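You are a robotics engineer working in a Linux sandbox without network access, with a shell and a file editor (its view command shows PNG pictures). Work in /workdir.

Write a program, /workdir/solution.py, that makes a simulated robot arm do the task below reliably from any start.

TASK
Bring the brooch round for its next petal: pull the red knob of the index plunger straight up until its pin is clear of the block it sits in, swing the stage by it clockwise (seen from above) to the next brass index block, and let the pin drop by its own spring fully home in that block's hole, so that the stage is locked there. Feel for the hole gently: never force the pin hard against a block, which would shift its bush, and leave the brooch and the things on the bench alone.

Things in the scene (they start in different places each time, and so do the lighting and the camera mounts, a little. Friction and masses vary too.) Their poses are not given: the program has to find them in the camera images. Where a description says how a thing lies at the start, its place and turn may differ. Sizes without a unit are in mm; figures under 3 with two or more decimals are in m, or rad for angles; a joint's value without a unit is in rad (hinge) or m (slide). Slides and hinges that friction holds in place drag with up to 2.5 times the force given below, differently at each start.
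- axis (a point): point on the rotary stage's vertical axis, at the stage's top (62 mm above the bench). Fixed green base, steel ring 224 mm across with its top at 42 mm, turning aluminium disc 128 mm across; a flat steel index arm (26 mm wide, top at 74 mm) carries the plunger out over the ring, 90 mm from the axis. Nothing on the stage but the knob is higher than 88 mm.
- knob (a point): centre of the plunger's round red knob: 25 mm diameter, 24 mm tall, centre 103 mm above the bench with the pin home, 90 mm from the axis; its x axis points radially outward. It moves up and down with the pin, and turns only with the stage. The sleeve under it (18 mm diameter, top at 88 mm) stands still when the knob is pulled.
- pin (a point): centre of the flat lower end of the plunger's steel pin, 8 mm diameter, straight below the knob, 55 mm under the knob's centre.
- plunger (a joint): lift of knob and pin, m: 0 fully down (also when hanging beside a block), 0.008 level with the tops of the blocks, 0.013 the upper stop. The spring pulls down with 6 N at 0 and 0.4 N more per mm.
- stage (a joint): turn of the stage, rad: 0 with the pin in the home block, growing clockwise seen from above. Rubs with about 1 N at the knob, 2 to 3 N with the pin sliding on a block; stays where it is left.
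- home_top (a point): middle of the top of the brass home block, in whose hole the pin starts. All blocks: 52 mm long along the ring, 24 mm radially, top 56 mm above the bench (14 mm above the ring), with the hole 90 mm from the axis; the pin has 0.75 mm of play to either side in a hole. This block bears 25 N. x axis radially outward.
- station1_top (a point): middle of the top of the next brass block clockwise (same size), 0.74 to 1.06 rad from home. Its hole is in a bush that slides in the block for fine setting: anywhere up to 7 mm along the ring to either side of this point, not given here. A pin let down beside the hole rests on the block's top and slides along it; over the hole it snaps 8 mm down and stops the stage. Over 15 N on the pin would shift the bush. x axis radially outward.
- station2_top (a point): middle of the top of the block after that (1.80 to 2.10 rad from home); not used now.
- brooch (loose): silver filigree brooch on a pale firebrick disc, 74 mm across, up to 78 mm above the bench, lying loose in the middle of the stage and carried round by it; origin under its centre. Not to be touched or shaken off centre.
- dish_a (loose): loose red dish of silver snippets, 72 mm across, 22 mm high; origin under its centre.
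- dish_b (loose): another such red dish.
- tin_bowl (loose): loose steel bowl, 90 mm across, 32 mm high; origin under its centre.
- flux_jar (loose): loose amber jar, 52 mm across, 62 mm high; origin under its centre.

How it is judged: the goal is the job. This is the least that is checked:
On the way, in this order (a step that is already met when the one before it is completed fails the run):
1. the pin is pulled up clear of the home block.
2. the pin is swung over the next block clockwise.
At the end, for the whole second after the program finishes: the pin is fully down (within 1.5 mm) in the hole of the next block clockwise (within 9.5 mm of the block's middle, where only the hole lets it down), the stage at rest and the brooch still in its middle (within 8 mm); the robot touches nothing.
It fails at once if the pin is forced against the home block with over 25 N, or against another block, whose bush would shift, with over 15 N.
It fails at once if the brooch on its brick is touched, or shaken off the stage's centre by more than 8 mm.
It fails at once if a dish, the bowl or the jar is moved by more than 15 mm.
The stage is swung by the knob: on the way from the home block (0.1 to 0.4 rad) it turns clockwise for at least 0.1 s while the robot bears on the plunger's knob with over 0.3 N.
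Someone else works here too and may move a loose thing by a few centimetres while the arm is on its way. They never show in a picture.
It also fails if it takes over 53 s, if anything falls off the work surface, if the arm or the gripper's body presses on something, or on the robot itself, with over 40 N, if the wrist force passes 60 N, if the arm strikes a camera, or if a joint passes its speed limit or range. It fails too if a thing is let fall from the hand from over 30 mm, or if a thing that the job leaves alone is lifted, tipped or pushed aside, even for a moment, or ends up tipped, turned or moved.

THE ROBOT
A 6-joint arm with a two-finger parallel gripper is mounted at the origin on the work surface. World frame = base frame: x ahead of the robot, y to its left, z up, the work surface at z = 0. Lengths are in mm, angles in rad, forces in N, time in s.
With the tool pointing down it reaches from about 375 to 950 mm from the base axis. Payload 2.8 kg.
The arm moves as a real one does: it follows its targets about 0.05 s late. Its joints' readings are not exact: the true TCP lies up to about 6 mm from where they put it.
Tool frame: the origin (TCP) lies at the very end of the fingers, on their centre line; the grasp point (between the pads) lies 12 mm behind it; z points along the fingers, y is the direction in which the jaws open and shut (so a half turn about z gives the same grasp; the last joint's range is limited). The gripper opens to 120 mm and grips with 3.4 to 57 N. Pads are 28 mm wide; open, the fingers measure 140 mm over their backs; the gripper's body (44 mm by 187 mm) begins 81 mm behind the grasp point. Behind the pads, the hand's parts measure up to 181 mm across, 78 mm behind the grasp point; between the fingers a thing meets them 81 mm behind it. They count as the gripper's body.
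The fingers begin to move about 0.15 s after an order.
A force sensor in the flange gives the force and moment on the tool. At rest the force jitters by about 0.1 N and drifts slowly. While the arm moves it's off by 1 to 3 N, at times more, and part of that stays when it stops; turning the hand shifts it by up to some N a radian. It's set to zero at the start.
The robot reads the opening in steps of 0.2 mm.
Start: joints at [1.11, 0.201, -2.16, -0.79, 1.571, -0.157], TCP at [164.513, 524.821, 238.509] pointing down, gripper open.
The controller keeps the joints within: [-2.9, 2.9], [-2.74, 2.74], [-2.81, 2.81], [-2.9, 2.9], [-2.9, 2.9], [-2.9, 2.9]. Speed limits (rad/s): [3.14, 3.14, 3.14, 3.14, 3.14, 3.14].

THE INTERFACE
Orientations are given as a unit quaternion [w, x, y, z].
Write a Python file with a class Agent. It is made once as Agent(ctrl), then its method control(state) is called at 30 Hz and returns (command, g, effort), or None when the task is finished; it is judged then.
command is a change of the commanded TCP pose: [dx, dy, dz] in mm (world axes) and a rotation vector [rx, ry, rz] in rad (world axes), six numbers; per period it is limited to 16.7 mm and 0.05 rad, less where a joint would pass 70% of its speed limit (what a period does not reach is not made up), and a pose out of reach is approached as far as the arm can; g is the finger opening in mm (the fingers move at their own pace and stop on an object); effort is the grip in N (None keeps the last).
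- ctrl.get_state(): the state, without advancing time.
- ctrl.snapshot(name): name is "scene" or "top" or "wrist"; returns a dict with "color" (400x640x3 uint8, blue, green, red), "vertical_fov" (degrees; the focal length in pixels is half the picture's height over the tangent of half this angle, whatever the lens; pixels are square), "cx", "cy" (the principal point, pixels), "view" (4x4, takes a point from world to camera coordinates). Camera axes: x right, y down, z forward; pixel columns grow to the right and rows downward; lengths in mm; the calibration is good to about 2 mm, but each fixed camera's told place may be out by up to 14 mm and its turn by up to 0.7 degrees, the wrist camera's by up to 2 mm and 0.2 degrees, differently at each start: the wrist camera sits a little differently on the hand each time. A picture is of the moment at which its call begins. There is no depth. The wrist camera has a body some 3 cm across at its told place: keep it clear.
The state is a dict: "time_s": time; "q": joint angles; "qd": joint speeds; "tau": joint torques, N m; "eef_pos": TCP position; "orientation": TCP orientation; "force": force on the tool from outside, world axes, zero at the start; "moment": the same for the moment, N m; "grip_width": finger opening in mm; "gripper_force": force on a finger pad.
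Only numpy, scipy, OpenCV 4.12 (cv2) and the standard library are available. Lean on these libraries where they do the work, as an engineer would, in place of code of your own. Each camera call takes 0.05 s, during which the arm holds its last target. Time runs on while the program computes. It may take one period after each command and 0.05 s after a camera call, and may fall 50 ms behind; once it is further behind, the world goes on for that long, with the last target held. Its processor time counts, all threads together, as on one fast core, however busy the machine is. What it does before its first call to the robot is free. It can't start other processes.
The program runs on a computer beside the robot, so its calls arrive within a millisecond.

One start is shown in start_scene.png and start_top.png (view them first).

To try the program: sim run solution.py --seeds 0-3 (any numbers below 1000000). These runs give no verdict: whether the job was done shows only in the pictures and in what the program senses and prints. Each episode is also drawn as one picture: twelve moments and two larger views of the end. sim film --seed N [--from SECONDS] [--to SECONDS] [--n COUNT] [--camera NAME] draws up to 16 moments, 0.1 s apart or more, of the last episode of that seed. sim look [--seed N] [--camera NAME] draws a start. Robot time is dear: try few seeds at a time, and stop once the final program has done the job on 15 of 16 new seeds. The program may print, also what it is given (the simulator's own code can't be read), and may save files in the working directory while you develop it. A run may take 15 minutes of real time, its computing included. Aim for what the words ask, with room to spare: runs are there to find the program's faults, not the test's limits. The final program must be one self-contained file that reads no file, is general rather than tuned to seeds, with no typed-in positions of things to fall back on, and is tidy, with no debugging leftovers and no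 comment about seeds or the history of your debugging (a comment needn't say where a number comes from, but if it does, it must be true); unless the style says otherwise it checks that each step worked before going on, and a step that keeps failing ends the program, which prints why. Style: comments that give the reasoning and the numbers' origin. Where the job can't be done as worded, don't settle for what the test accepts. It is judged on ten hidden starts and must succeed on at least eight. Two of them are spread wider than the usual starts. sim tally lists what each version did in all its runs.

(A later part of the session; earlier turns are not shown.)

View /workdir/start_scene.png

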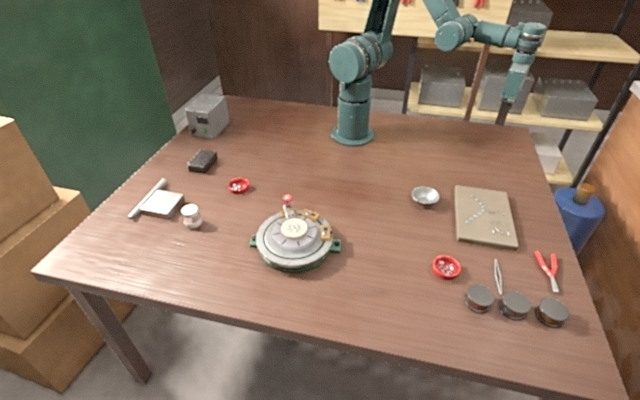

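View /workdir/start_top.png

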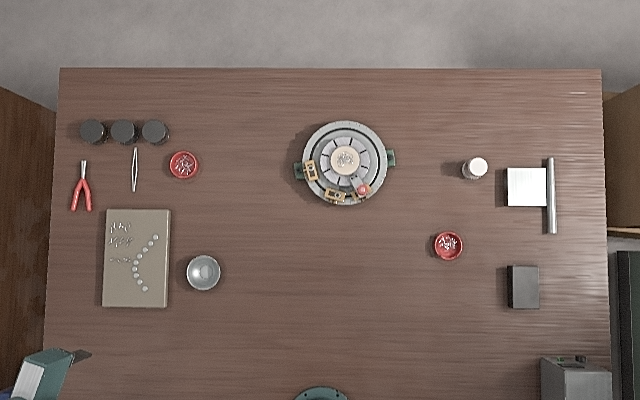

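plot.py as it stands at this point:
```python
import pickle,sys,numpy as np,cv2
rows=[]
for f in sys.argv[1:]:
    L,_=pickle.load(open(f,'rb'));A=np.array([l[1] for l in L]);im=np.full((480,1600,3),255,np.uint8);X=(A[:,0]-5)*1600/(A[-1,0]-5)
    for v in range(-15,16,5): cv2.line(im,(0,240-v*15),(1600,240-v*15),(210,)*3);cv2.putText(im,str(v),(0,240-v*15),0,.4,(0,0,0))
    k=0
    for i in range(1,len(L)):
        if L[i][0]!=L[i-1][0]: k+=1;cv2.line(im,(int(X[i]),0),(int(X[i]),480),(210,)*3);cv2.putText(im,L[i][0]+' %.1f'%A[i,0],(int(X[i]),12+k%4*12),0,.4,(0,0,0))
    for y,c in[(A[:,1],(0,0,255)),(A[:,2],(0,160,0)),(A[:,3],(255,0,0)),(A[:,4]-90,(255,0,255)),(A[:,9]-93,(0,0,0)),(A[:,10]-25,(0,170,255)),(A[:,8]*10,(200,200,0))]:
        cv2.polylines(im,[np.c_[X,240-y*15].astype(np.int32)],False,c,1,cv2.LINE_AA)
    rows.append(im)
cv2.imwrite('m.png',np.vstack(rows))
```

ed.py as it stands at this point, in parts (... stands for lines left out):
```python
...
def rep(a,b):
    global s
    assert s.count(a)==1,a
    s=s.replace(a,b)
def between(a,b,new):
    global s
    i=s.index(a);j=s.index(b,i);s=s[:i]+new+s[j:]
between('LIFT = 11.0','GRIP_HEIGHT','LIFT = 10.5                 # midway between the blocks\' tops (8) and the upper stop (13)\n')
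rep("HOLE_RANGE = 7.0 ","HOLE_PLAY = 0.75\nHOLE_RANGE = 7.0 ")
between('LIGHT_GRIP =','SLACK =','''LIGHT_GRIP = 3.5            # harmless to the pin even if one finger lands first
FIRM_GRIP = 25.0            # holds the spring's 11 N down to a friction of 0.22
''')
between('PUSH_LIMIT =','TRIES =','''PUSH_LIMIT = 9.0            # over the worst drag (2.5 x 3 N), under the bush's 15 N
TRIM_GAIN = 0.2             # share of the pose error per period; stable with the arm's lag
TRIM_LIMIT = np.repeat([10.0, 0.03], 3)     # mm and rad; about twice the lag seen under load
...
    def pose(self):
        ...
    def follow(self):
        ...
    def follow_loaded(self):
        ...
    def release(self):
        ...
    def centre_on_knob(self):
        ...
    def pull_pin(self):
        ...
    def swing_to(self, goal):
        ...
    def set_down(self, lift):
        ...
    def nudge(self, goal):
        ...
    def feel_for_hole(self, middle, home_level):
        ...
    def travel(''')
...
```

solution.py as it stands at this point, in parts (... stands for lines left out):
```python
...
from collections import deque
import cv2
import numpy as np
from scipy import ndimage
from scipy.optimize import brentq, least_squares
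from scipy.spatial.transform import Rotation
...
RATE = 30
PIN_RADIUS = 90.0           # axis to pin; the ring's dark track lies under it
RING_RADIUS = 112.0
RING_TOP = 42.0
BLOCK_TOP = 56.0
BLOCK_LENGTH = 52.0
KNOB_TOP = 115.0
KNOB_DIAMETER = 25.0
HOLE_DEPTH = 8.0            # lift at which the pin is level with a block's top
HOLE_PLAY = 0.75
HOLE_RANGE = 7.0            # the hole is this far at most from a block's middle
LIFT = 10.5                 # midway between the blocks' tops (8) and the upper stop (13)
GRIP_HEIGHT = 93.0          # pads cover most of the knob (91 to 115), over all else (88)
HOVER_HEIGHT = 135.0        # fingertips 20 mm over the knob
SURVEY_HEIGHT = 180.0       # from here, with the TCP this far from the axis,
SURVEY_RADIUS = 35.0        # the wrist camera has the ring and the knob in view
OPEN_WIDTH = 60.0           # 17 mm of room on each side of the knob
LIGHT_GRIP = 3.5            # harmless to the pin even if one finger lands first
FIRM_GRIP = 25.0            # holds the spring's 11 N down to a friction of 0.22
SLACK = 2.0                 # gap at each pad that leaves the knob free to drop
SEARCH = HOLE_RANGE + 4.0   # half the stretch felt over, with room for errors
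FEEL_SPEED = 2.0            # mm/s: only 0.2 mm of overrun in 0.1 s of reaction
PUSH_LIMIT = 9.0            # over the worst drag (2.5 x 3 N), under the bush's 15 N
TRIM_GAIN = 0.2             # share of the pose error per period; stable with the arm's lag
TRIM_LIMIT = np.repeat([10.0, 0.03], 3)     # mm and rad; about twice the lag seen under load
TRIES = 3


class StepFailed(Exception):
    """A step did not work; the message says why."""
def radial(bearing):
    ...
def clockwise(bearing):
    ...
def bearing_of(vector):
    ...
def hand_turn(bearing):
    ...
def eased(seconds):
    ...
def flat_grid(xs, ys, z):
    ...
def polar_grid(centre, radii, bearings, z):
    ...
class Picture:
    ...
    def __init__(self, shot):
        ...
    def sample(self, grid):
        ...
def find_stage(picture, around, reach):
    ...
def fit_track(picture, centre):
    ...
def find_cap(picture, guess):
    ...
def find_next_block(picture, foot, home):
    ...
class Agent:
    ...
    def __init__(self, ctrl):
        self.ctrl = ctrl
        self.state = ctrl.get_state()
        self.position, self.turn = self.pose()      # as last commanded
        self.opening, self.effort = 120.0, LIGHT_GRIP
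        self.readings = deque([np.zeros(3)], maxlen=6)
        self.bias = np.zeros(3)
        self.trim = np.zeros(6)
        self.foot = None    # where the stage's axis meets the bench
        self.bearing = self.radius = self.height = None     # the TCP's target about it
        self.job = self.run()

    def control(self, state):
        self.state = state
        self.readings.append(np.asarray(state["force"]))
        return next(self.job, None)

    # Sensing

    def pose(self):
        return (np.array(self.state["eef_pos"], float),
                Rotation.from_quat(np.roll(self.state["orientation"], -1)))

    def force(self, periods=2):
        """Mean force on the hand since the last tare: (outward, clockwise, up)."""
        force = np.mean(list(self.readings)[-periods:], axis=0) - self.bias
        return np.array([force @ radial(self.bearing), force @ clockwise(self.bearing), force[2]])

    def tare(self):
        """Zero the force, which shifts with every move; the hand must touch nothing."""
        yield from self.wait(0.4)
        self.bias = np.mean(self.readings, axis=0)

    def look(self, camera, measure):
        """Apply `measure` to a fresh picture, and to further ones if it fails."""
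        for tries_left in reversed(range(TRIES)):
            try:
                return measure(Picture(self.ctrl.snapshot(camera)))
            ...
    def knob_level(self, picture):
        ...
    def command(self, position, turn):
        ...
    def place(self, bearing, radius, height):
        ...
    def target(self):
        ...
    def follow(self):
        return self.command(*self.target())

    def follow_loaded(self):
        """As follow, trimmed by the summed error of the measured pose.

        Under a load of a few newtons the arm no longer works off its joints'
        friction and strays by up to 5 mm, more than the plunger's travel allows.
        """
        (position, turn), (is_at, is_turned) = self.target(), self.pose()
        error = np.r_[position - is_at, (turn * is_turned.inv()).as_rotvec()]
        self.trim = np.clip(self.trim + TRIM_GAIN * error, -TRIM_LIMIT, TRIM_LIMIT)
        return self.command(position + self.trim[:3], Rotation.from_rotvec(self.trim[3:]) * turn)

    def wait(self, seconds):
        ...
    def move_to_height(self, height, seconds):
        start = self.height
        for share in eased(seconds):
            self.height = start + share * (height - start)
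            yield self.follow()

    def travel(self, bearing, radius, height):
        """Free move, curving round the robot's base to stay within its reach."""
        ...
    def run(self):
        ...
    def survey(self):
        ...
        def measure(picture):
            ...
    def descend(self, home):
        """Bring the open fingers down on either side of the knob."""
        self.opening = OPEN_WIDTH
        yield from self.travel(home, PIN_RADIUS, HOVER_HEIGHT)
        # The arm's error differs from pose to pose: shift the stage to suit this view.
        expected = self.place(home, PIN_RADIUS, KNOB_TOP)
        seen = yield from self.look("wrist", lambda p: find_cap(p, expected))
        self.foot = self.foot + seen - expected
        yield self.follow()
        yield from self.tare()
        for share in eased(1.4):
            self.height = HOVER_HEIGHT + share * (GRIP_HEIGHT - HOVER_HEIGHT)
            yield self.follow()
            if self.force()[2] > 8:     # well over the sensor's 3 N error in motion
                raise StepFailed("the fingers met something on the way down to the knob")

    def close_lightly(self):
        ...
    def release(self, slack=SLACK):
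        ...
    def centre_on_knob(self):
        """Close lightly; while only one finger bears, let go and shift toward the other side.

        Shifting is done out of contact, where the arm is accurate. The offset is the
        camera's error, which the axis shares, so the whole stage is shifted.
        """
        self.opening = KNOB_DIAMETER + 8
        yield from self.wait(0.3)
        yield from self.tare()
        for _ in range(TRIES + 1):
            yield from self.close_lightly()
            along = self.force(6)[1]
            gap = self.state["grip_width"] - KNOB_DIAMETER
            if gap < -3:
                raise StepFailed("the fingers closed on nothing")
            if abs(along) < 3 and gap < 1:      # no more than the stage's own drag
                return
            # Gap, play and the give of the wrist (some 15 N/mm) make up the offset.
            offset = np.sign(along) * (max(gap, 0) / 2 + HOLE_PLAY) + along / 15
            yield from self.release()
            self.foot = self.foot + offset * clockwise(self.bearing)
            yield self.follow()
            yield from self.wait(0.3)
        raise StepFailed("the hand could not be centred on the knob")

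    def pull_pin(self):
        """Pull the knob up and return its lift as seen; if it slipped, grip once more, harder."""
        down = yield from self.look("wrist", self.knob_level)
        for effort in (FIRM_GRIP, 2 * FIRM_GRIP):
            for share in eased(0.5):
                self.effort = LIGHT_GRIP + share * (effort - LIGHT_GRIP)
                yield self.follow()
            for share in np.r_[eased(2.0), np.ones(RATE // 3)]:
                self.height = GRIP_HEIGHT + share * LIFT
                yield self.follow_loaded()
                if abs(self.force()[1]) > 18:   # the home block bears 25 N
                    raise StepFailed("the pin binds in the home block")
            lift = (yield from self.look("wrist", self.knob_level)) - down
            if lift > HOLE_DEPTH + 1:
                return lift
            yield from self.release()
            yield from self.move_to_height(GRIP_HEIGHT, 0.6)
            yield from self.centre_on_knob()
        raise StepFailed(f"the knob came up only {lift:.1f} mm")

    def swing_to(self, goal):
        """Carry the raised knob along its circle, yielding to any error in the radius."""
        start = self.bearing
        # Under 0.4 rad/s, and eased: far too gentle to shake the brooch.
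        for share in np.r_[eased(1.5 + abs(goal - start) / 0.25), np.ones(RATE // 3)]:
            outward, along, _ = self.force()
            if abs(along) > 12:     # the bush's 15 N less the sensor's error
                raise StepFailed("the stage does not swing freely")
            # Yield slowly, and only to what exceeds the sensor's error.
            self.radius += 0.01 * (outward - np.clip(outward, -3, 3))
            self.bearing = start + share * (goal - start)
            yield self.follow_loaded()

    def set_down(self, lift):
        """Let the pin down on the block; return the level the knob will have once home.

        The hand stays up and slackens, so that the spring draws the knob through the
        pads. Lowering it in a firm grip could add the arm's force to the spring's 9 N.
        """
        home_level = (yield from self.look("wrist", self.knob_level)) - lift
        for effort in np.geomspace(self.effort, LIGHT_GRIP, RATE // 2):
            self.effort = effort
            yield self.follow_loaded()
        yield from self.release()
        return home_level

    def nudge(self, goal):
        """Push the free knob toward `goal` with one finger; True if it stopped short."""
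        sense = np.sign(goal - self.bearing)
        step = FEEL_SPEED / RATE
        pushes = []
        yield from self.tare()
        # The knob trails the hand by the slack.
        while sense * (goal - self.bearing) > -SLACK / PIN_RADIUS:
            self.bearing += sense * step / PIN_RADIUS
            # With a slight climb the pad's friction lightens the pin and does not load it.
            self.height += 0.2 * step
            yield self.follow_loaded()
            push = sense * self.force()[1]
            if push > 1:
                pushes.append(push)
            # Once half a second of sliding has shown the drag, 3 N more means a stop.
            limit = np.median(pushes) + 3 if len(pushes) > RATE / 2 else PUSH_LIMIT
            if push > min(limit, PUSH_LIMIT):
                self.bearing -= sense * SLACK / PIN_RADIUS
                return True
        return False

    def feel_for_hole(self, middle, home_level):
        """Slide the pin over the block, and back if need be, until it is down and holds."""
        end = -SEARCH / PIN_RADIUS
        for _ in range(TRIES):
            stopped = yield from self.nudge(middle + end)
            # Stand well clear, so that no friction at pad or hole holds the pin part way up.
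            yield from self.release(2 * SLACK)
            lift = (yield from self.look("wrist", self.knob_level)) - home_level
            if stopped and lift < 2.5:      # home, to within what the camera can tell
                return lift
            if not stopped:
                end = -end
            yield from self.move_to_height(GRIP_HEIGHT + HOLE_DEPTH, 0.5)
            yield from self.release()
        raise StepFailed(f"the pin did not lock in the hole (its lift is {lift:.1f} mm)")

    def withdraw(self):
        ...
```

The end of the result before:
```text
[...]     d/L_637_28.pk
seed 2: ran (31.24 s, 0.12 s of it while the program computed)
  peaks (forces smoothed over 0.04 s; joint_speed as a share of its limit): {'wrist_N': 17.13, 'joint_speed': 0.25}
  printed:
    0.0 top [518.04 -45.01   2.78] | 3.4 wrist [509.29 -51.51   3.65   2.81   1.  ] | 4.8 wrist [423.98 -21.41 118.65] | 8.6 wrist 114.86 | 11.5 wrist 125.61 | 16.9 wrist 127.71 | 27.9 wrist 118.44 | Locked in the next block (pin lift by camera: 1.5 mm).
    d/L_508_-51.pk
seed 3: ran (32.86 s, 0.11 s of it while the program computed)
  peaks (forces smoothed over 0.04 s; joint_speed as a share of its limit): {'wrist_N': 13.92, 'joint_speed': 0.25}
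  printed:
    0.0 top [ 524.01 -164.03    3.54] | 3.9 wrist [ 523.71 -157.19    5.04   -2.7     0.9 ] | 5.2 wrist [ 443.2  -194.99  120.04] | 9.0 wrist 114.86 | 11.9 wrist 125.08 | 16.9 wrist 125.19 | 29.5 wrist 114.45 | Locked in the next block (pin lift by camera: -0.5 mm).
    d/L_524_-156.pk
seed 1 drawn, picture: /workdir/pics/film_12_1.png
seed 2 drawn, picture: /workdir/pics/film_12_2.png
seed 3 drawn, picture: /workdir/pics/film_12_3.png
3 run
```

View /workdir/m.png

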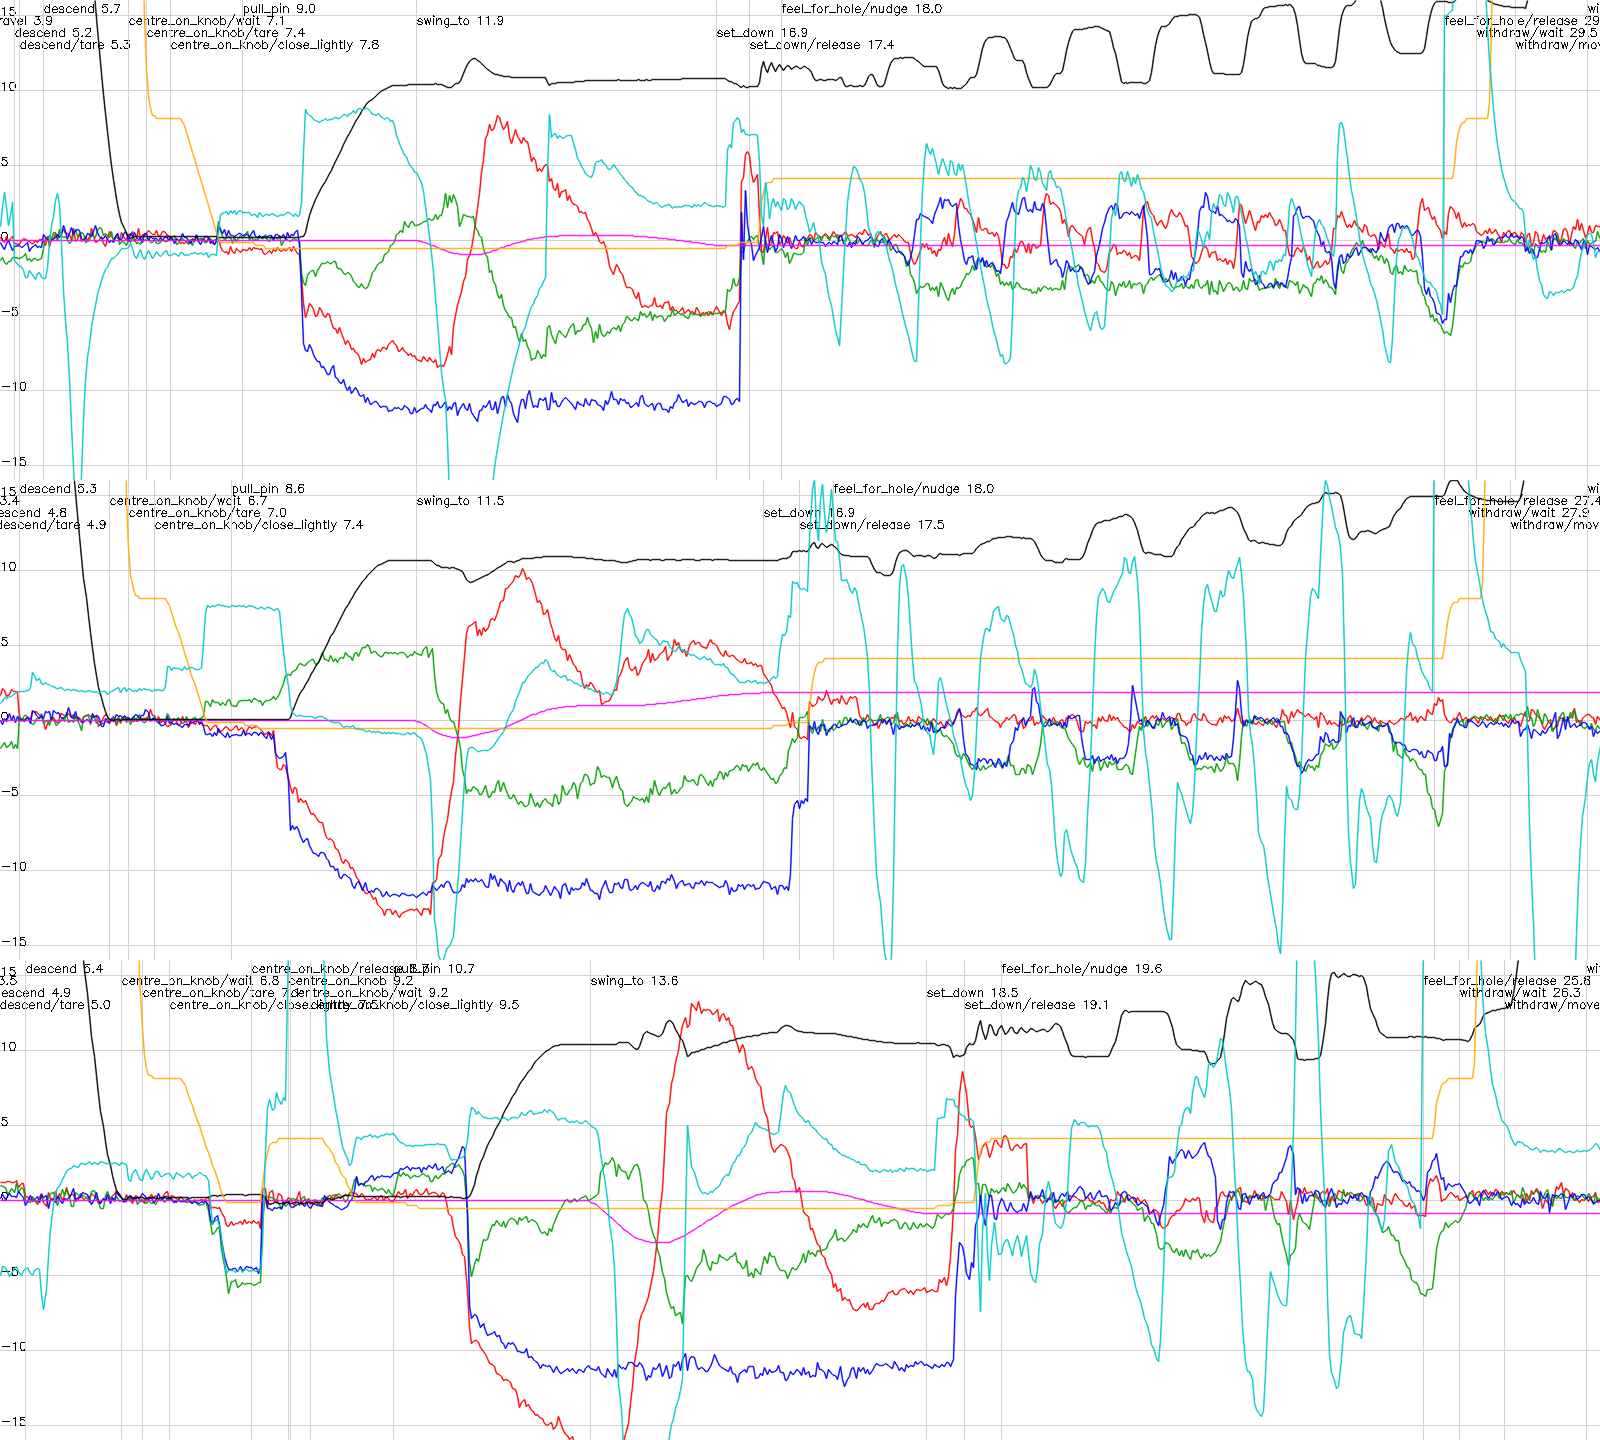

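```bash
cd /workdir; python3 - <<'E'
import pickle,numpy as np
for f in['d/L_524_-156.pk','d/L_637_28.pk']:
    L,_=pickle.load(open(f,'rb'));m0=[l[2]['moment'][2] for l in L if l[0]=='centre_on_knob/tare'];print(np.mean(m0),np.std(m0));m0=np.mean(m0)
    print(' '.join('%s:%.1f/%.1f'%(l[0][:2],l[1][2],l[1][2]-(l[2]['moment'][2]-m0)/.09) for l in L[230::12]))
E
cat > ed2.py <<'E'
exec(open('ed.py').read().split("between('LIFT")[0])
rep("deque([np.zeros(3)], maxlen=6)","deque([np.zeros(4)], maxlen=6)      # force, and moment about z")
rep("self.bias = np.zeros(3)","self.bias = np.zeros(4)")
rep('np.asarray(state["force"])','np.r_[state["force"], state["moment"][2]]')
between('    def force(','    def tare','''    def force(self, periods=2):
        """Mean force on the hand since the last tare: (outward, clockwise, up).

        Twist in the grip turns the stage too, so it counts toward the clockwise force.
        """
        reading = np.mean(list(self.readings)[-periods:], axis=0) - self.bias
        force, twist = reading[:3], reading[3] * 1000 / PIN_RADIUS
        return force @ radial(self.bearing), force @ clockwise(self.bearing) - twist, force[2]

''')
rep('''travel allows.
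        """
        (position, turn), (is_at, is_turned) = self.target(), self.pose()
''','''travel allows.
        The stage's bearing sets the radius, so in that direction the hand yields.
        """
        is_at, is_turned = self.pose()
        self.radius = np.hypot(*(is_at - self.foot)[:2]) + self.force()[0] / WRIST_STIFFNESS
        position, turn = self.target()
''')
rep("TRIM_GAIN = 0.2 ","WRIST_STIFFNESS = 15.0      # N/mm sideways at the fingers, roughly, as measured\nTRIM_GAIN = 0.2 ")
rep("the give of the wrist (some 15 N/mm)","the give of the wrist")
rep("along / 15","along / WRIST_STIFFNESS")
rep('along its circle, yielding to any error in the radius.','along its circle.')
rep('''            outward, along, _ = self.force()
            if abs(along) > 12:     #''','''            if abs(self.force()[1]) > 12:   #''')
between("            # Yield slowly","            self.bearing = start","")
between("        for effort in np.geomspace","        yield from self.release()",'''        # Fade the trim out first; the joints' friction holds the hand meanwhile.
        trim = self.trim
        for share in eased(0.4):
            self.trim = (1 - share) * trim
            yield self.follow()
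        for effort in np.geomspace(self.effort, LIGHT_GRIP, RATE):
            self.effort = effort
            yield self.follow()
''')
rep('''        return self.command(position + self.trim[:3], Rotation.from_rotvec(self.trim[3:]) * turn)
''','''        return self.follow()
''')
rep('''        return self.command(*self.target())
''','''        position, turn = self.target()
        return self.command(position + self.trim[:3], Rotation.from_rotvec(self.trim[3:]) * turn)
''')
rep("As follow, trimmed by the summed error of the measured pose.","Follow the target, summing the measured pose's error into the trim.")
rep('''            yield self.follow_loaded()
            push = sense * self.force()[1]
''','''            yield self.follow()
            _, along, up = self.force()
            push = sense * along
''')
rep('''            if push > min(limit, PUSH_LIMIT):
''','''            # Also break off if the pad bears down: 4 N and the spring's 9 N are near 15 N.
            if push > min(limit, PUSH_LIMIT) or up > 4:
''')
rep('''        pushes = []
''','''        pushes = []
        # Come up from below, so that the arm's friction is already taken up for the climb.
        yield from self.move_to_height(GRIP_HEIGHT + HOLE_DEPTH / 2, 0.5)
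        yield from self.move_to_height(GRIP_HEIGHT + HOLE_DEPTH, 0.5)
''')
rep('''            yield from self.move_to_height(GRIP_HEIGHT + HOLE_DEPTH, 0.5)
            yield from self.release()
''','''            yield from self.release()
''')
rep("SLACK = 2.0 ","SLACK = 3.0 ")
rep("lift < 2.5:      #","lift < 3:    #")
open('solution.py','w').write(s)
E
python3 ed2.py; cat solution.py tail.py > dbg.py; sim run dbg.py --seeds 1-4; python3 plot.py $(ls -t d/L_*|head -4)
```

View /workdir/m.png

```text
-0.011906764564975289 0.003946323899726544
ce:-0.3/-0.2 ce:0.1/0.1 ce:0.0/-0.0 pu:0.2/0.3 pu:0.1/0.1 pu:-0.0/-0.2 pu:-1.6/0.5 pu:-2.2/0.3 pu:-2.2/0.3 pu:0.4/2.2 sw:1.2/2.1 sw:2.2/2.1 sw:1.5/-2.0 sw:-2.9/-2.5 sw:-6.8/-3.3 sw:-7.6/-2.2 sw:-6.2/-2.5 sw:-5.9/-2.8 sw:-6.0/-2.9 sw:-4.8/-2.7 sw:-5.4/-3.5 sw:-5.2/-3.3 sw:-5.0/-3.0 se:-2.5/-2.4 se:-1.6/-1.5 fe:-0.9/-0.7 fe:0.1/0.1 fe:0.2/0.4 fe:0.1/0.2 fe:0.2/0.3 fe:-1.4/-1.4 fe:-3.2/-3.4 fe:-3.2/-2.9 fe:-1.4/-1.3 fe:-3.0/-3.4 fe:-3.4/-3.5 fe:-3.4/-3.1 fe:-1.7/-1.8 fe:-2.7/-3.2 fe:-3.1/-3.3 fe:-2.6/-2.5 fe:-3.2/-3.1 fe:-2.6/-2.9 fe:-3.0/-3.4 fe:-3.2/-3.2 fe:-3.1/-3.0 fe:-2.8/-3.1 fe:-2.5/-2.9 fe:-2.0/-1.9 fe:-0.6/-0.5 fe:-2.2/-2.2 fe:-2.1/-2.3 fe:-5.6/-5.6 fe:-1.8/-1.7 wi:-0.1/-0.0 wi:-0.2/-0.2 wi:-0.5/-0.3 wi:-0.2/-0.1 wi:-0.5/-0.6
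0.005418652251843319 0.006990214199345697
ce:-0.4/-0.4 ce:-5.2/-5.3 ce:-5.7/-5.8 ce:-0.6/-0.7 ce:-0.1/0.0 ce:0.2/0.2 ce:1.1/1.1 ce:0.5/0.4 pu:1.7/1.8 pu:2.2/1.9 pu:-3.9/-3.7 pu:-1.4/-1.1 pu:-1.3/-0.8 pu:-0.8/-0.4 pu:0.3/0.6 sw:1.5/2.4 sw:0.0/-1.9 sw:-7.2/-2.6 sw:-4.4/-2.4 sw:-4.0/-2.0 sw:-5.2/-2.4 sw:-4.7/-1.6 sw:-3.4/-0.9 sw:-2.0/-0.4 sw:-1.6/-0.6 sw:-1.4/-0.9 sw:-1.9/-1.3 se:-1.0/-1.1 se:1.0/1.3 fe:0.8/1.0 fe:0.2/0.5 fe:-0.1/0.2 fe:-0.6/-0.4 fe:-0.5/-0.3 fe:-0.6/-0.4 fe:-2.9/-2.9 fe:-3.5/-3.1 fe:-2.0/-1.8 fe:0.3/0.7 fe:-1.7/-1.4 fe:-1.5/-1.2 fe:0.1/0.5 fe:-0.1/0.1 fe:-2.0/-1.8 fe:-5.5/-5.4 fe:-2.1/-1.6 wi:0.4/0.8 wi:0.1/0.4 wi:-0.1/0.2 wi:0.3/0.6 wi:0.3/0.5
seed 1: ran (32.47 s, 0.09 s of it while the program computed)
  peaks (forces smoothed over 0.04 s; joint_speed as a share of its limit): {'wrist_N': 12.28, 'joint_speed': 0.23}
  printed:
    0.0 top [627.2   47.47   4.05] | 3.5 wrist [636.31  28.69   5.05  -2.2    0.88] | 4.9 wrist [583.4  -43.61 120.05] | 10.7 wrist 114.1 | 13.6 wrist 124.8 | 18.5 wrist 125.0 | 29.1 wrist 114.47 | Locked in the next block (pin lift by camera: 0.2 mm).
    d/L_637_28.pk
seed 2: ran (33.98 s, 0.12 s of it while the program computed)
  peaks (forces smoothed over 0.04 s; joint_speed as a share of its limit): {'wrist_N': 15.13, 'joint_speed': 0.25}
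  printed:
    0.0 top [518.04 -45.01   2.78] | 3.4 wrist [509.29 -51.51   3.65   2.81   1.  ] | 4.8 wrist [423.98 -21.41 118.65] | 8.6 wrist 114.86 | 11.5 wrist 125.23 | 16.9 wrist 127.57 | 30.6 wrist 118.49 | Locked in the next block (pin lift by camera: 1.3 mm).
    d/L_508_-51.pk
seed 3: ran (35.49 s, 0.11 s of it while the program computed)
  peaks (forces smoothed over 0.04 s; joint_speed as a share of its limit): {'wrist_N': 11.93, 'joint_speed': 0.25}
  printed:
    0.0 top [ 524.01 -164.03    3.54] | 3.9 wrist [ 523.71 -157.19    5.04   -2.7     0.9 ] | 5.2 wrist [ 443.2  -194.99  120.04] | 9.0 wrist 114.86 | 11.9 wrist 125.64 | 16.9 wrist 124.77 | 32.1 wrist 114.49 | Locked in the next block (pin lift by camera: 0.5 mm).
    d/L_524_-156.pk
seed 4: ran (29.96 s, 0.14 s of it while the program computed)
  peaks (forces smoothed over 0.04 s; joint_speed as a share of its limit): {'wrist_N': 14.98, 'joint_speed': 0.22}
  printed:
    0.0 top [549.53 117.13   3.51] | 3.1 wrist [558.84 110.1    2.7   -2.75   0.91] | 4.5 wrist [475.74  76.68 117.7 ] | 8.2 wrist 114.96 | 11.1 wrist 125.84 | 16.1 wrist 124.79 | 26.6 wrist 115.26 | Locked in the next block (pin lift by camera: 1.4 mm).
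    d/L_559_110.pk
seed 1 drawn, picture: /workdir/pics/film_16_1.png
seed 2 drawn, picture: /workdir/pics/film_16_2.png
seed 3 drawn, picture: /workdir/pics/film_16_3.png
seed 4 drawn, picture: /workdir/pics/film_16_4.png
4 run
```

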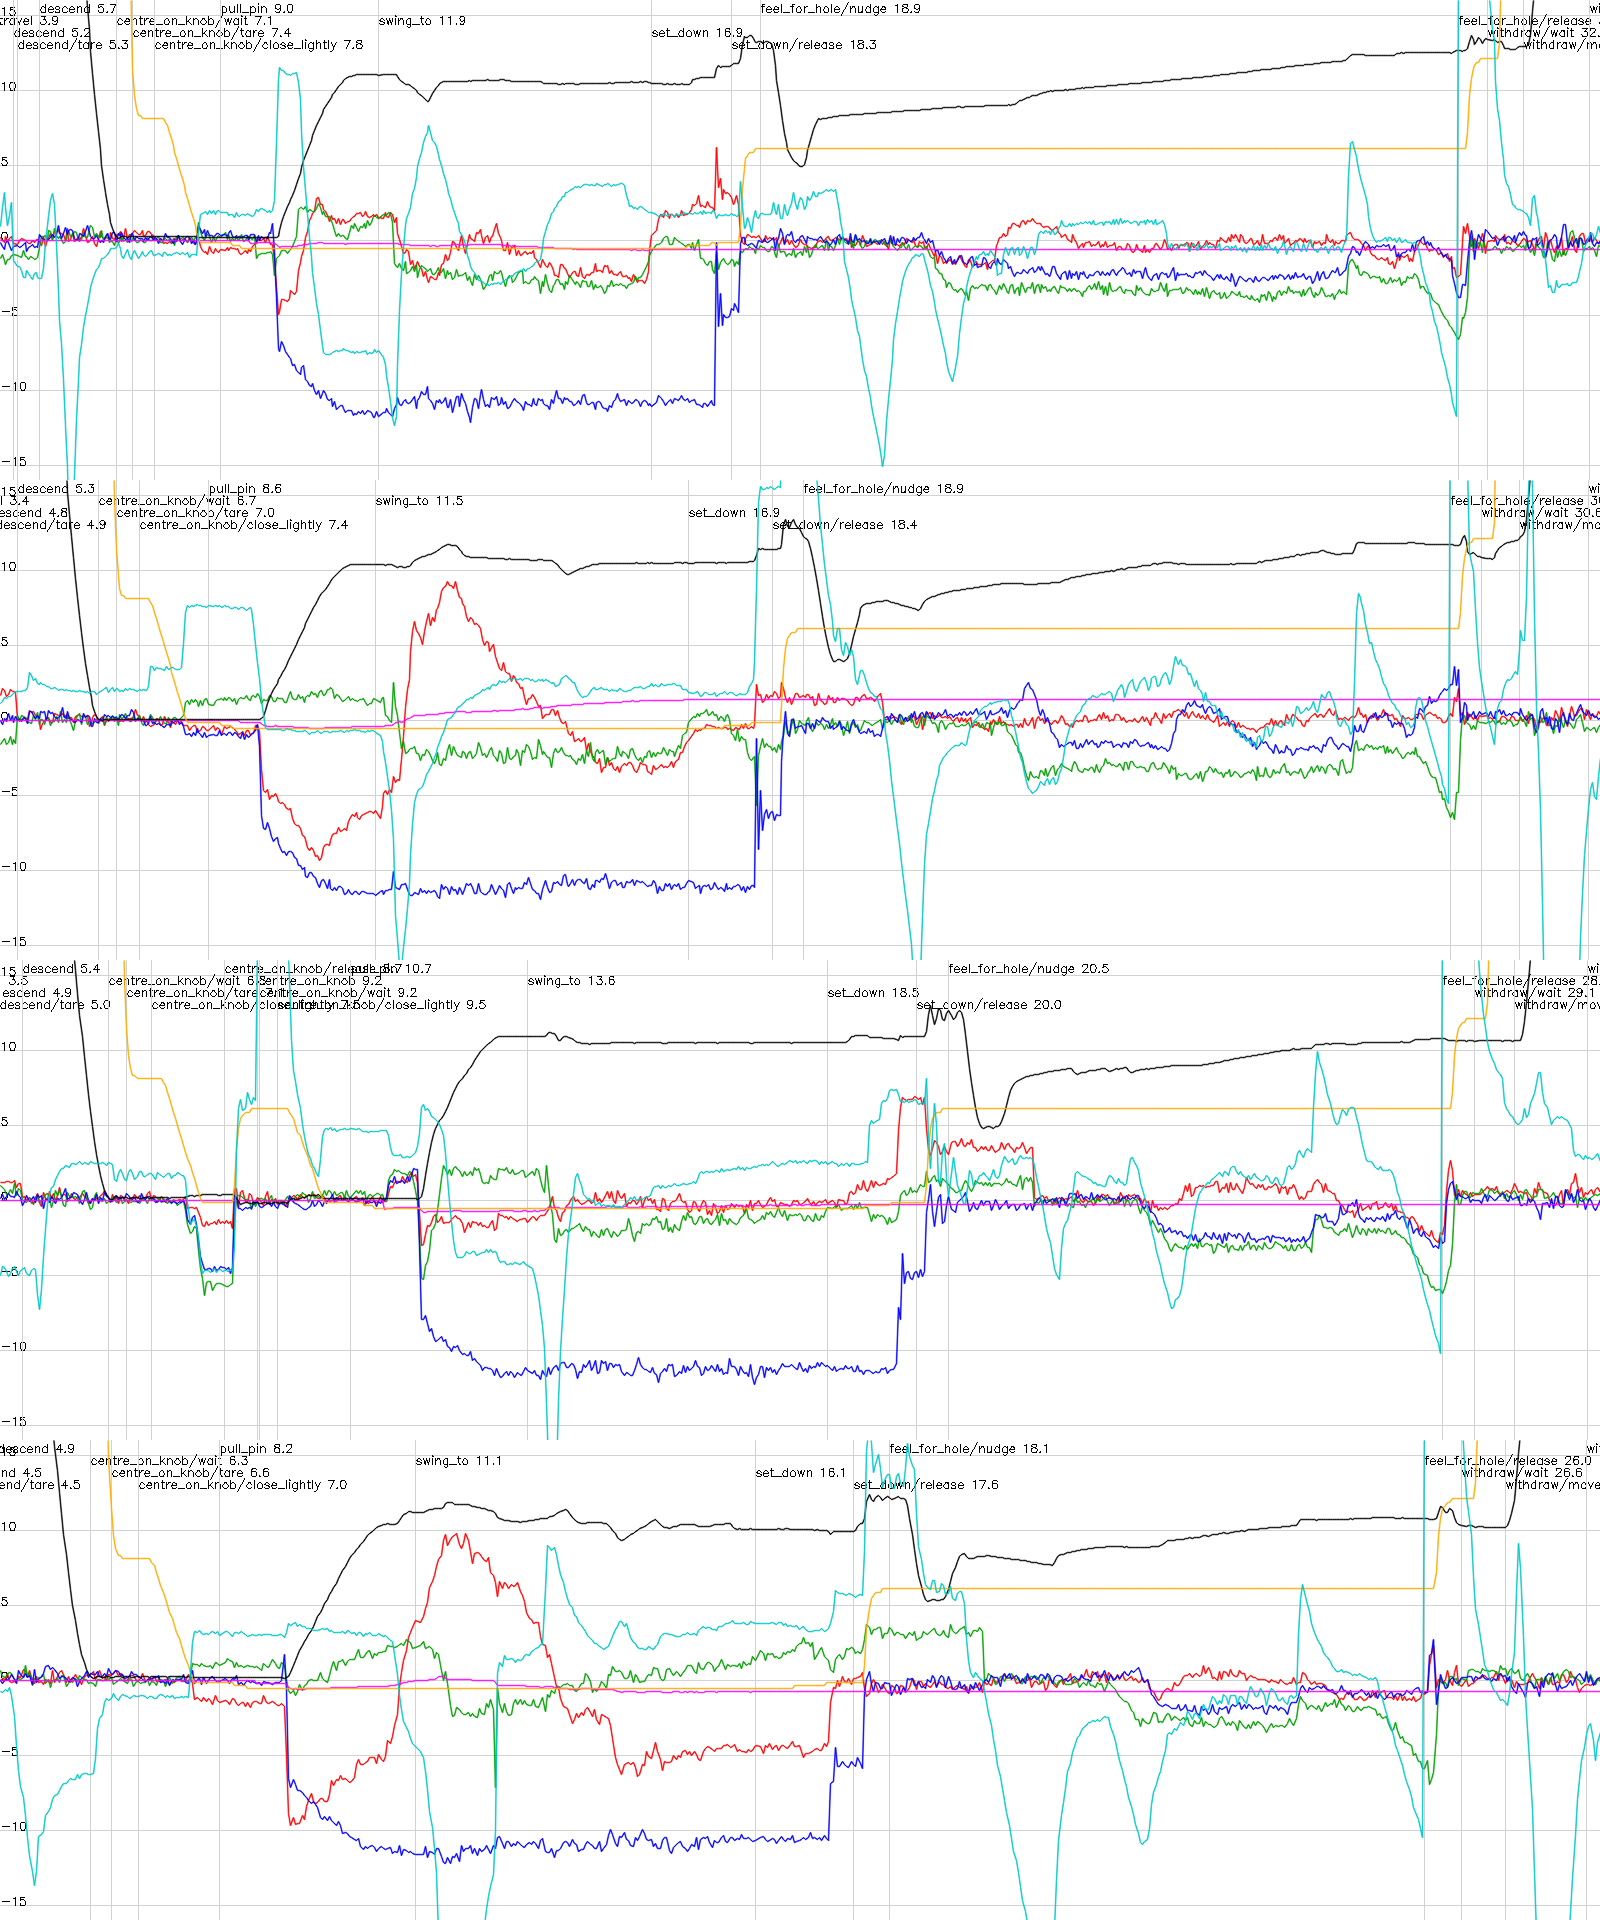

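View /workdir/pics/film_16_4.png

```bash
cd /workdir; sed -n 18,50p solution.py; sed -n '/^class Agent/,$p' solution.py
```

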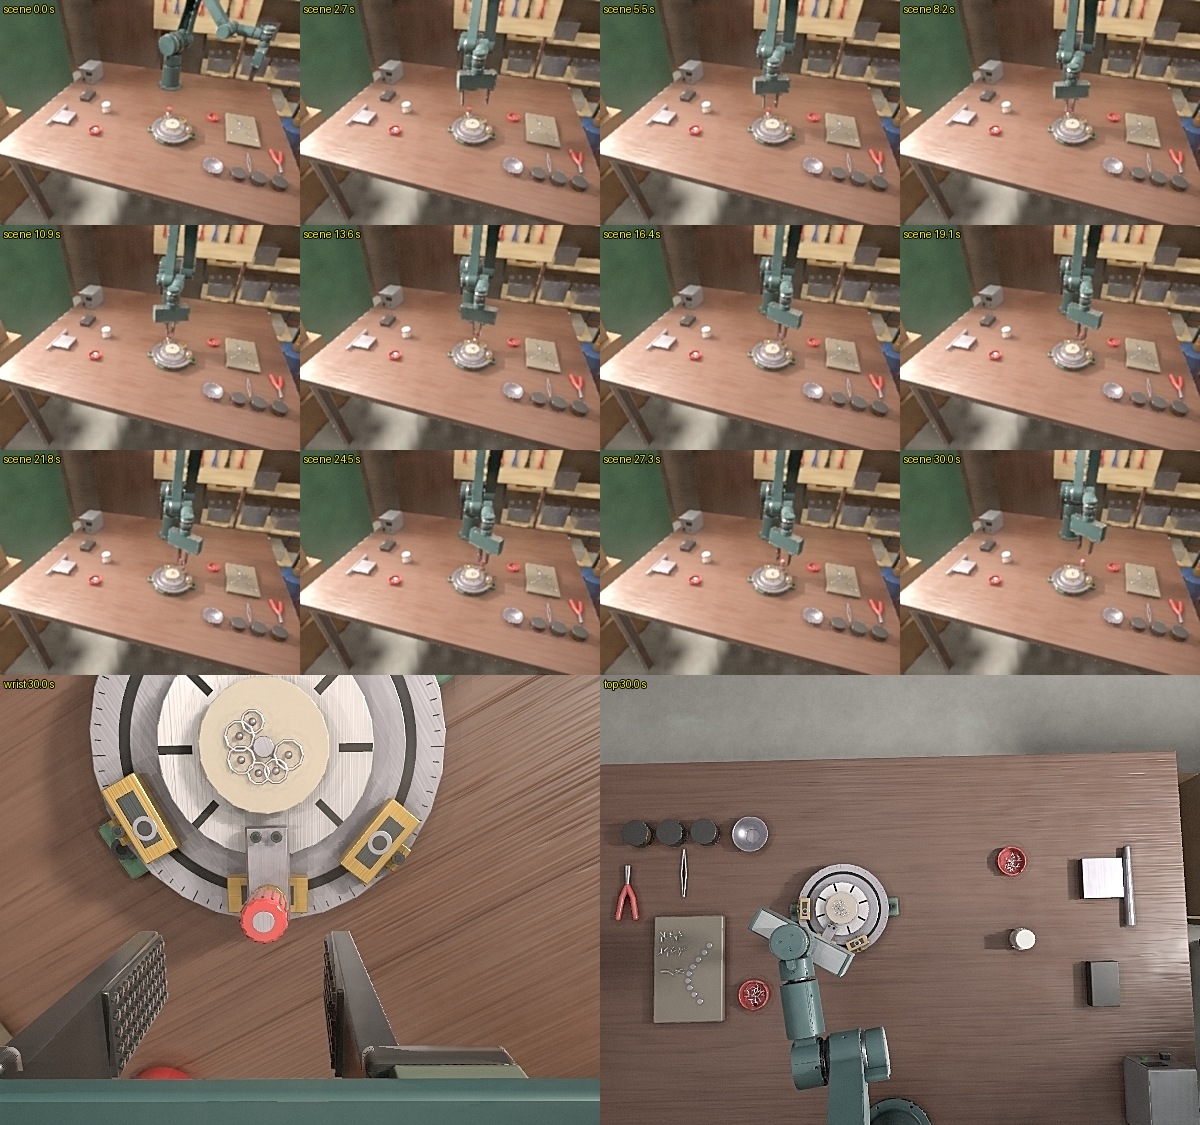

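```text
from scipy.spatial.transform import Rotation

# From the task's description.
RATE = 30
PIN_RADIUS = 90.0           # axis to pin; the ring's dark track lies under it
RING_RADIUS = 112.0
RING_TOP = 42.0
BLOCK_TOP = 56.0
BLOCK_LENGTH = 52.0
KNOB_TOP = 115.0
KNOB_DIAMETER = 25.0
HOLE_DEPTH = 8.0            # lift at which the pin is level with a block's top
HOLE_PLAY = 0.75
HOLE_RANGE = 7.0            # the hole is this far at most from a block's middle

LIFT = 10.5                 # midway between the blocks' tops (8) and the upper stop (13)
GRIP_HEIGHT = 93.0          # pads cover most of the knob (91 to 115), over all else (88)
HOVER_HEIGHT = 135.0        # fingertips 20 mm over the knob
SURVEY_HEIGHT = 180.0       # from here, with the TCP this far from the axis,
SURVEY_RADIUS = 35.0        # the wrist camera has the ring and the knob in view
OPEN_WIDTH = 60.0           # 17 mm of room on each side of the knob
LIGHT_GRIP = 3.5            # harmless to the pin even if one finger lands first
FIRM_GRIP = 25.0            # holds the spring's 11 N down to a friction of 0.22
SLACK = 3.0                 # gap at each pad that leaves the knob free to drop
SEARCH = HOLE_RANGE + 4.0   # half the stretch felt over, with room for errors
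FEEL_SPEED = 2.0            # mm/s: only 0.2 mm of overrun in 0.1 s of reaction
PUSH_LIMIT = 9.0            # over the worst drag (2.5 x 3 N), under the bush's 15 N
WRIST_STIFFNESS = 15.0      # N/mm sideways at the fingers, roughly, as measured
TRIM_GAIN = 0.2             # share of the pose error per period; stable with the arm's lag
TRIM_LIMIT = np.repeat([10.0, 0.03], 3)     # mm and rad; about twice the lag seen under load
TRIES = 3


class Agent:
    """Each step of the job is a generator that yields one command per period."""

    def __init__(self, ctrl):
        self.ctrl = ctrl
        self.state = ctrl.get_state()
        self.position, self.turn = self.pose()      # as last commanded
        self.opening, self.effort = 120.0, LIGHT_GRIP
        self.readings = deque([np.zeros(4)], maxlen=6)      # force, and moment about z
        self.bias = np.zeros(4)
        self.trim = np.zeros(6)
        self.foot = None    # where the stage's axis meets the bench
        self.bearing = self.radius = self.height = None     # the TCP's target about it
        self.job = self.run()

    def control(self, state):
        self.state = state
        self.readings.append(np.r_[state["force"], state["moment"][2]])
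        return next(self.job, None)

    # Sensing

    def pose(self):
        return (np.array(self.state["eef_pos"], float),
                Rotation.from_quat(np.roll(self.state["orientation"], -1)))

    def force(self, periods=2):
        """Mean force on the hand since the last tare: (outward, clockwise, up).

        Twist in the grip turns the stage too, so it counts toward the clockwise force.
        """
        reading = np.mean(list(self.readings)[-periods:], axis=0) - self.bias
        force, twist = reading[:3], reading[3] * 1000 / PIN_RADIUS
        return force @ radial(self.bearing), force @ clockwise(self.bearing) - twist, force[2]

    def tare(self):
        """Zero the force, which shifts with every move; the hand must touch nothing."""
        yield from self.wait(0.4)
        self.bias = np.mean(self.readings, axis=0)

    def look(self, camera, measure):
        """Apply `measure` to a fresh picture, and to further ones if it fails."""
        for tries_left in reversed(range(TRIES)):
            try:
                return measure(Picture(self.ctrl.snapshot(camera)))
            except StepFailed:
                if not tries_left:
                    raise
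            yield from self.wait(0.2)

    def knob_level(self, picture):
        """Height of the knob's top: where the line of sight is 90 mm from the axis.

        The camera looks outward at some 25 degrees, so a millimetre of height is
        over a pixel. Only differences are used, in which calibration errors cancel.
        """
        cap = find_cap(picture, self.place(self.bearing, PIN_RADIUS, KNOB_TOP + LIFT / 2))
        sight = cap - picture.eye
        eye = picture.eye - self.foot
        share = brentq(lambda s: np.hypot(*(eye + s * sight)[:2]) - PIN_RADIUS, 0, 3)
        return (eye + share * sight)[2]

    # Moving

    def command(self, position, turn):
        change = np.r_[position - self.position, (turn * self.turn.inv()).as_rotvec()]
        self.position, self.turn = position, turn
        return change, self.opening, self.effort

    def place(self, bearing, radius, height):
        return self.foot + radius * radial(bearing) + [0, 0, height]

    def target(self):
        """The pose for the present bearing, radius and height; the hand turns with the stage."""
        return self.place(self.bearing, self.radius, self.height), hand_turn(self.bearing)

    def follow(self):
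        position, turn = self.target()
        return self.command(position + self.trim[:3], Rotation.from_rotvec(self.trim[3:]) * turn)

    def follow_loaded(self):
        """Follow the target, summing the measured pose's error into the trim.

        Under a load of a few newtons the arm no longer works off its joints'
        friction and strays by up to 5 mm, more than the plunger's travel allows.
        The stage's bearing sets the radius, so in that direction the hand yields.
        """
        is_at, is_turned = self.pose()
        self.radius = np.hypot(*(is_at - self.foot)[:2]) + self.force()[0] / WRIST_STIFFNESS
        position, turn = self.target()
        error = np.r_[position - is_at, (turn * is_turned.inv()).as_rotvec()]
        self.trim = np.clip(self.trim + TRIM_GAIN * error, -TRIM_LIMIT, TRIM_LIMIT)
        return self.follow()

    def wait(self, seconds):
        for _ in range(round(seconds * RATE)):
            yield self.command(self.position, self.turn)

    def move_to_height(self, height, seconds):
        start = self.height
        for share in eased(seconds):
            self.height = start + share * (height - start)
            yield self.follow()

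    def travel(self, bearing, radius, height):
        """Free move, curving round the robot's base to stay within its reach."""
        self.bearing, self.radius, self.height = bearing, radius, height
        goal, first_turn = self.place(bearing, radius, height), self.turn
        spin = (hand_turn(bearing) * first_turn.inv()).as_rotvec()
        start, end = (np.array([np.hypot(*p[:2]), bearing_of(p), p[2]])
                      for p in (self.position, goal))
        # 300 mm/s and 0.9 rad/s on average keep the joints well under their limits.
        seconds = 0.6 + max(np.linalg.norm(goal - self.position) / 300, np.linalg.norm(spin) / 0.9)
        for share in eased(seconds):
            reach, heading, z = start + share * (end - start)
            yield self.command(reach * radial(heading) + [0, 0, z],
                               Rotation.from_rotvec(share * spin) * first_turn)
        yield from self.wait(0.5)
        # The commanded pose is not told, but the free arm has now settled on it.
        self.position, self.turn = self.pose()
        if (np.linalg.norm(self.position - goal) > 8
                or (self.turn * hand_turn(bearing).inv()).magnitude() > 0.04):
            raise StepFailed("the arm cannot reach its pose over the stage")

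    # The job

    def run(self):
        try:
            home, swing = yield from self.survey()
            yield from self.descend(home)
            yield from self.centre_on_knob()
            lift = yield from self.pull_pin()
            middle = home - swing
            yield from self.swing_to(middle + SEARCH / PIN_RADIUS)
            home_level = yield from self.set_down(lift)
            lift = yield from self.feel_for_hole(middle, home_level)
            print(f"Locked in the next block (pin lift by camera: {lift:.1f} mm).")
        except StepFailed as failure:
            print(f"Stopped: {failure}.")
        yield from self.withdraw()

    def survey(self):
        """Measure the axis; return the knob's bearing and the turn to the next block."""
        def measure(picture):
            centre, bearing = find_stage(picture, self.foot, 50)
            foot = fit_track(picture, centre)
            arm = find_cap(picture, foot + PIN_RADIUS * radial(bearing) + [0, 0, KNOB_TOP]) - foot
            if abs(np.hypot(*arm[:2]) - PIN_RADIUS) > 3:
                raise StepFailed("the knob and the axis, as seen, are not 90 mm apart")
            home = bearing_of(arm)
            return foot, home, home - find_next_block(picture, foot, home)

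        centre, bearing = yield from self.look("top", lambda p: find_stage(p, p.eye, 450))
        self.foot = np.r_[centre, 0.0]
        yield from self.travel(bearing, SURVEY_RADIUS, SURVEY_HEIGHT)
        try:
            self.foot, home, swing = yield from self.look("wrist", measure)
        except StepFailed:
            # Glare on the metal changes with the viewpoint.
            yield from self.travel(bearing - 0.4, SURVEY_RADIUS + 20, SURVEY_HEIGHT + 30)
            self.foot, home, swing = yield from self.look("wrist", measure)
        return home, swing

    def descend(self, home):
        """Bring the open fingers down on either side of the knob."""
        self.opening = OPEN_WIDTH
        yield from self.travel(home, PIN_RADIUS, HOVER_HEIGHT)
        # The arm's error differs from pose to pose: shift the stage to suit this view.
        expected = self.place(home, PIN_RADIUS, KNOB_TOP)
        seen = yield from self.look("wrist", lambda p: find_cap(p, expected))
        self.foot = self.foot + seen - expected
        yield self.follow()
        yield from self.tare()
        for share in eased(1.4):
            self.height = HOVER_HEIGHT + share * (GRIP_HEIGHT - HOVER_HEIGHT)
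            yield self.follow()
            if self.force()[2] > 8:     # well over the sensor's 3 N error in motion
                raise StepFailed("the fingers met something on the way down to the knob")

    def close_lightly(self):
        self.effort = LIGHT_GRIP
        for opening in np.linspace(self.opening, KNOB_DIAMETER - 5, RATE):
            self.opening = opening
            yield self.follow()
        yield from self.wait(0.2)

    def release(self, slack=SLACK):
        """Open until each pad is `slack` from the knob.

        The trim goes at the same time, or the unloaded arm would leap after it.
        """
        self.trim = np.zeros(6)
        self.opening = KNOB_DIAMETER + 2 * slack
        yield self.follow()
        yield from self.wait(0.5)

    def centre_on_knob(self):
        """Close lightly; while only one finger bears, let go and shift toward the other side.

        Shifting is done out of contact, where the arm is accurate. The offset is the
        camera's error, which the axis shares, so the whole stage is shifted.
        """
        self.opening = KNOB_DIAMETER + 8
        yield from self.wait(0.3)
        yield from self.tare()
        for _ in range(TRIES + 1):
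            yield from self.close_lightly()
            along = self.force(6)[1]
            gap = self.state["grip_width"] - KNOB_DIAMETER
            if gap < -3:
                raise StepFailed("the fingers closed on nothing")
            if abs(along) < 3 and gap < 1:      # no more than the stage's own drag
                return
            # Gap, play and the give of the wrist make up the offset.
            offset = np.sign(along) * (max(gap, 0) / 2 + HOLE_PLAY) + along / WRIST_STIFFNESS
            yield from self.release()
            self.foot = self.foot + offset * clockwise(self.bearing)
            yield self.follow()
            yield from self.wait(0.3)
        raise StepFailed("the hand could not be centred on the knob")

    def pull_pin(self):
        """Pull the knob up and return its lift as seen; if it slipped, grip once more, harder."""
        down = yield from self.look("wrist", self.knob_level)
        for effort in (FIRM_GRIP, 2 * FIRM_GRIP):
            for share in eased(0.5):
                self.effort = LIGHT_GRIP + share * (effort - LIGHT_GRIP)
                yield self.follow()
            for share in np.r_[eased(2.0), np.ones(RATE // 3)]:
                self.height = GRIP_HEIGHT + share * LIFT
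                yield self.follow_loaded()
                if abs(self.force()[1]) > 18:   # the home block bears 25 N
                    raise StepFailed("the pin binds in the home block")
            lift = (yield from self.look("wrist", self.knob_level)) - down
            if lift > HOLE_DEPTH + 1:
                return lift
            yield from self.release()
            yield from self.move_to_height(GRIP_HEIGHT, 0.6)
            yield from self.centre_on_knob()
        raise StepFailed(f"the knob came up only {lift:.1f} mm")

    def swing_to(self, goal):
        """Carry the raised knob along its circle."""
        start = self.bearing
        # Under 0.4 rad/s, and eased: far too gentle to shake the brooch.
        for share in np.r_[eased(1.5 + abs(goal - start) / 0.25), np.ones(RATE // 3)]:
            if abs(self.force()[1]) > 12:   # the bush's 15 N less the sensor's error
                raise StepFailed("the stage does not swing freely")
            self.bearing = start + share * (goal - start)
            yield self.follow_loaded()

    def set_down(self, lift):
        """Let the pin down on the block; return the level the knob will have once home.

        The hand stays up and slackens, so that the spring draws the knob through the
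        pads. Lowering it in a firm grip could add the arm's force to the spring's 9 N.
        """
        home_level = (yield from self.look("wrist", self.knob_level)) - lift
        # Fade the trim out first; the joints' friction holds the hand meanwhile.
        trim = self.trim
        for share in eased(0.4):
            self.trim = (1 - share) * trim
            yield self.follow()
        for effort in np.geomspace(self.effort, LIGHT_GRIP, RATE):
            self.effort = effort
            yield self.follow()
        yield from self.release()
        return home_level

    def nudge(self, goal):
        """Push the free knob toward `goal` with one finger; True if it stopped short."""
        sense = np.sign(goal - self.bearing)
        step = FEEL_SPEED / RATE
        pushes = []
        # Come up from below, so that the arm's friction is already taken up for the climb.
        yield from self.move_to_height(GRIP_HEIGHT + HOLE_DEPTH / 2, 0.5)
        yield from self.move_to_height(GRIP_HEIGHT + HOLE_DEPTH, 0.5)
        yield from self.tare()
        # The knob trails the hand by the slack.
        while sense * (goal - self.bearing) > -SLACK / PIN_RADIUS:
            self.bearing += sense * step / PIN_RADIUS
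            # With a slight climb the pad's friction lightens the pin and does not load it.
            self.height += 0.2 * step
            yield self.follow()
            _, along, up = self.force()
            push = sense * along
            if push > 1:
                pushes.append(push)
            # Once half a second of sliding has shown the drag, 3 N more means a stop.
            limit = np.median(pushes) + 3 if len(pushes) > RATE / 2 else PUSH_LIMIT
            # Also break off if the pad bears down: 4 N and the spring's 9 N are near 15 N.
            if push > min(limit, PUSH_LIMIT) or up > 4:
                self.bearing -= sense * SLACK / PIN_RADIUS
                return True
        return False

    def feel_for_hole(self, middle, home_level):
        """Slide the pin over the block, and back if need be, until it is down and holds."""
        end = -SEARCH / PIN_RADIUS
        for _ in range(TRIES):
            stopped = yield from self.nudge(middle + end)
            # Stand well clear, so that no friction at pad or hole holds the pin part way up.
            yield from self.release(2 * SLACK)
            lift = (yield from self.look("wrist", self.knob_level)) - home_level
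            if stopped and lift < 3:    # home, to within what the camera can tell
                return lift
            if not stopped:
                end = -end
            yield from self.release()
        raise StepFailed(f"the pin did not lock in the hole (its lift is {lift:.1f} mm)")

    def withdraw(self):
        """Open and rise clear of the knob, if the hand is down at it."""
        if self.height is None or self.height >= HOVER_HEIGHT:
            return
        self.opening = OPEN_WIDTH
        yield from self.wait(0.6)
        yield from self.move_to_height(SURVEY_HEIGHT, 1.2)
        yield from self.wait(0.2)
```

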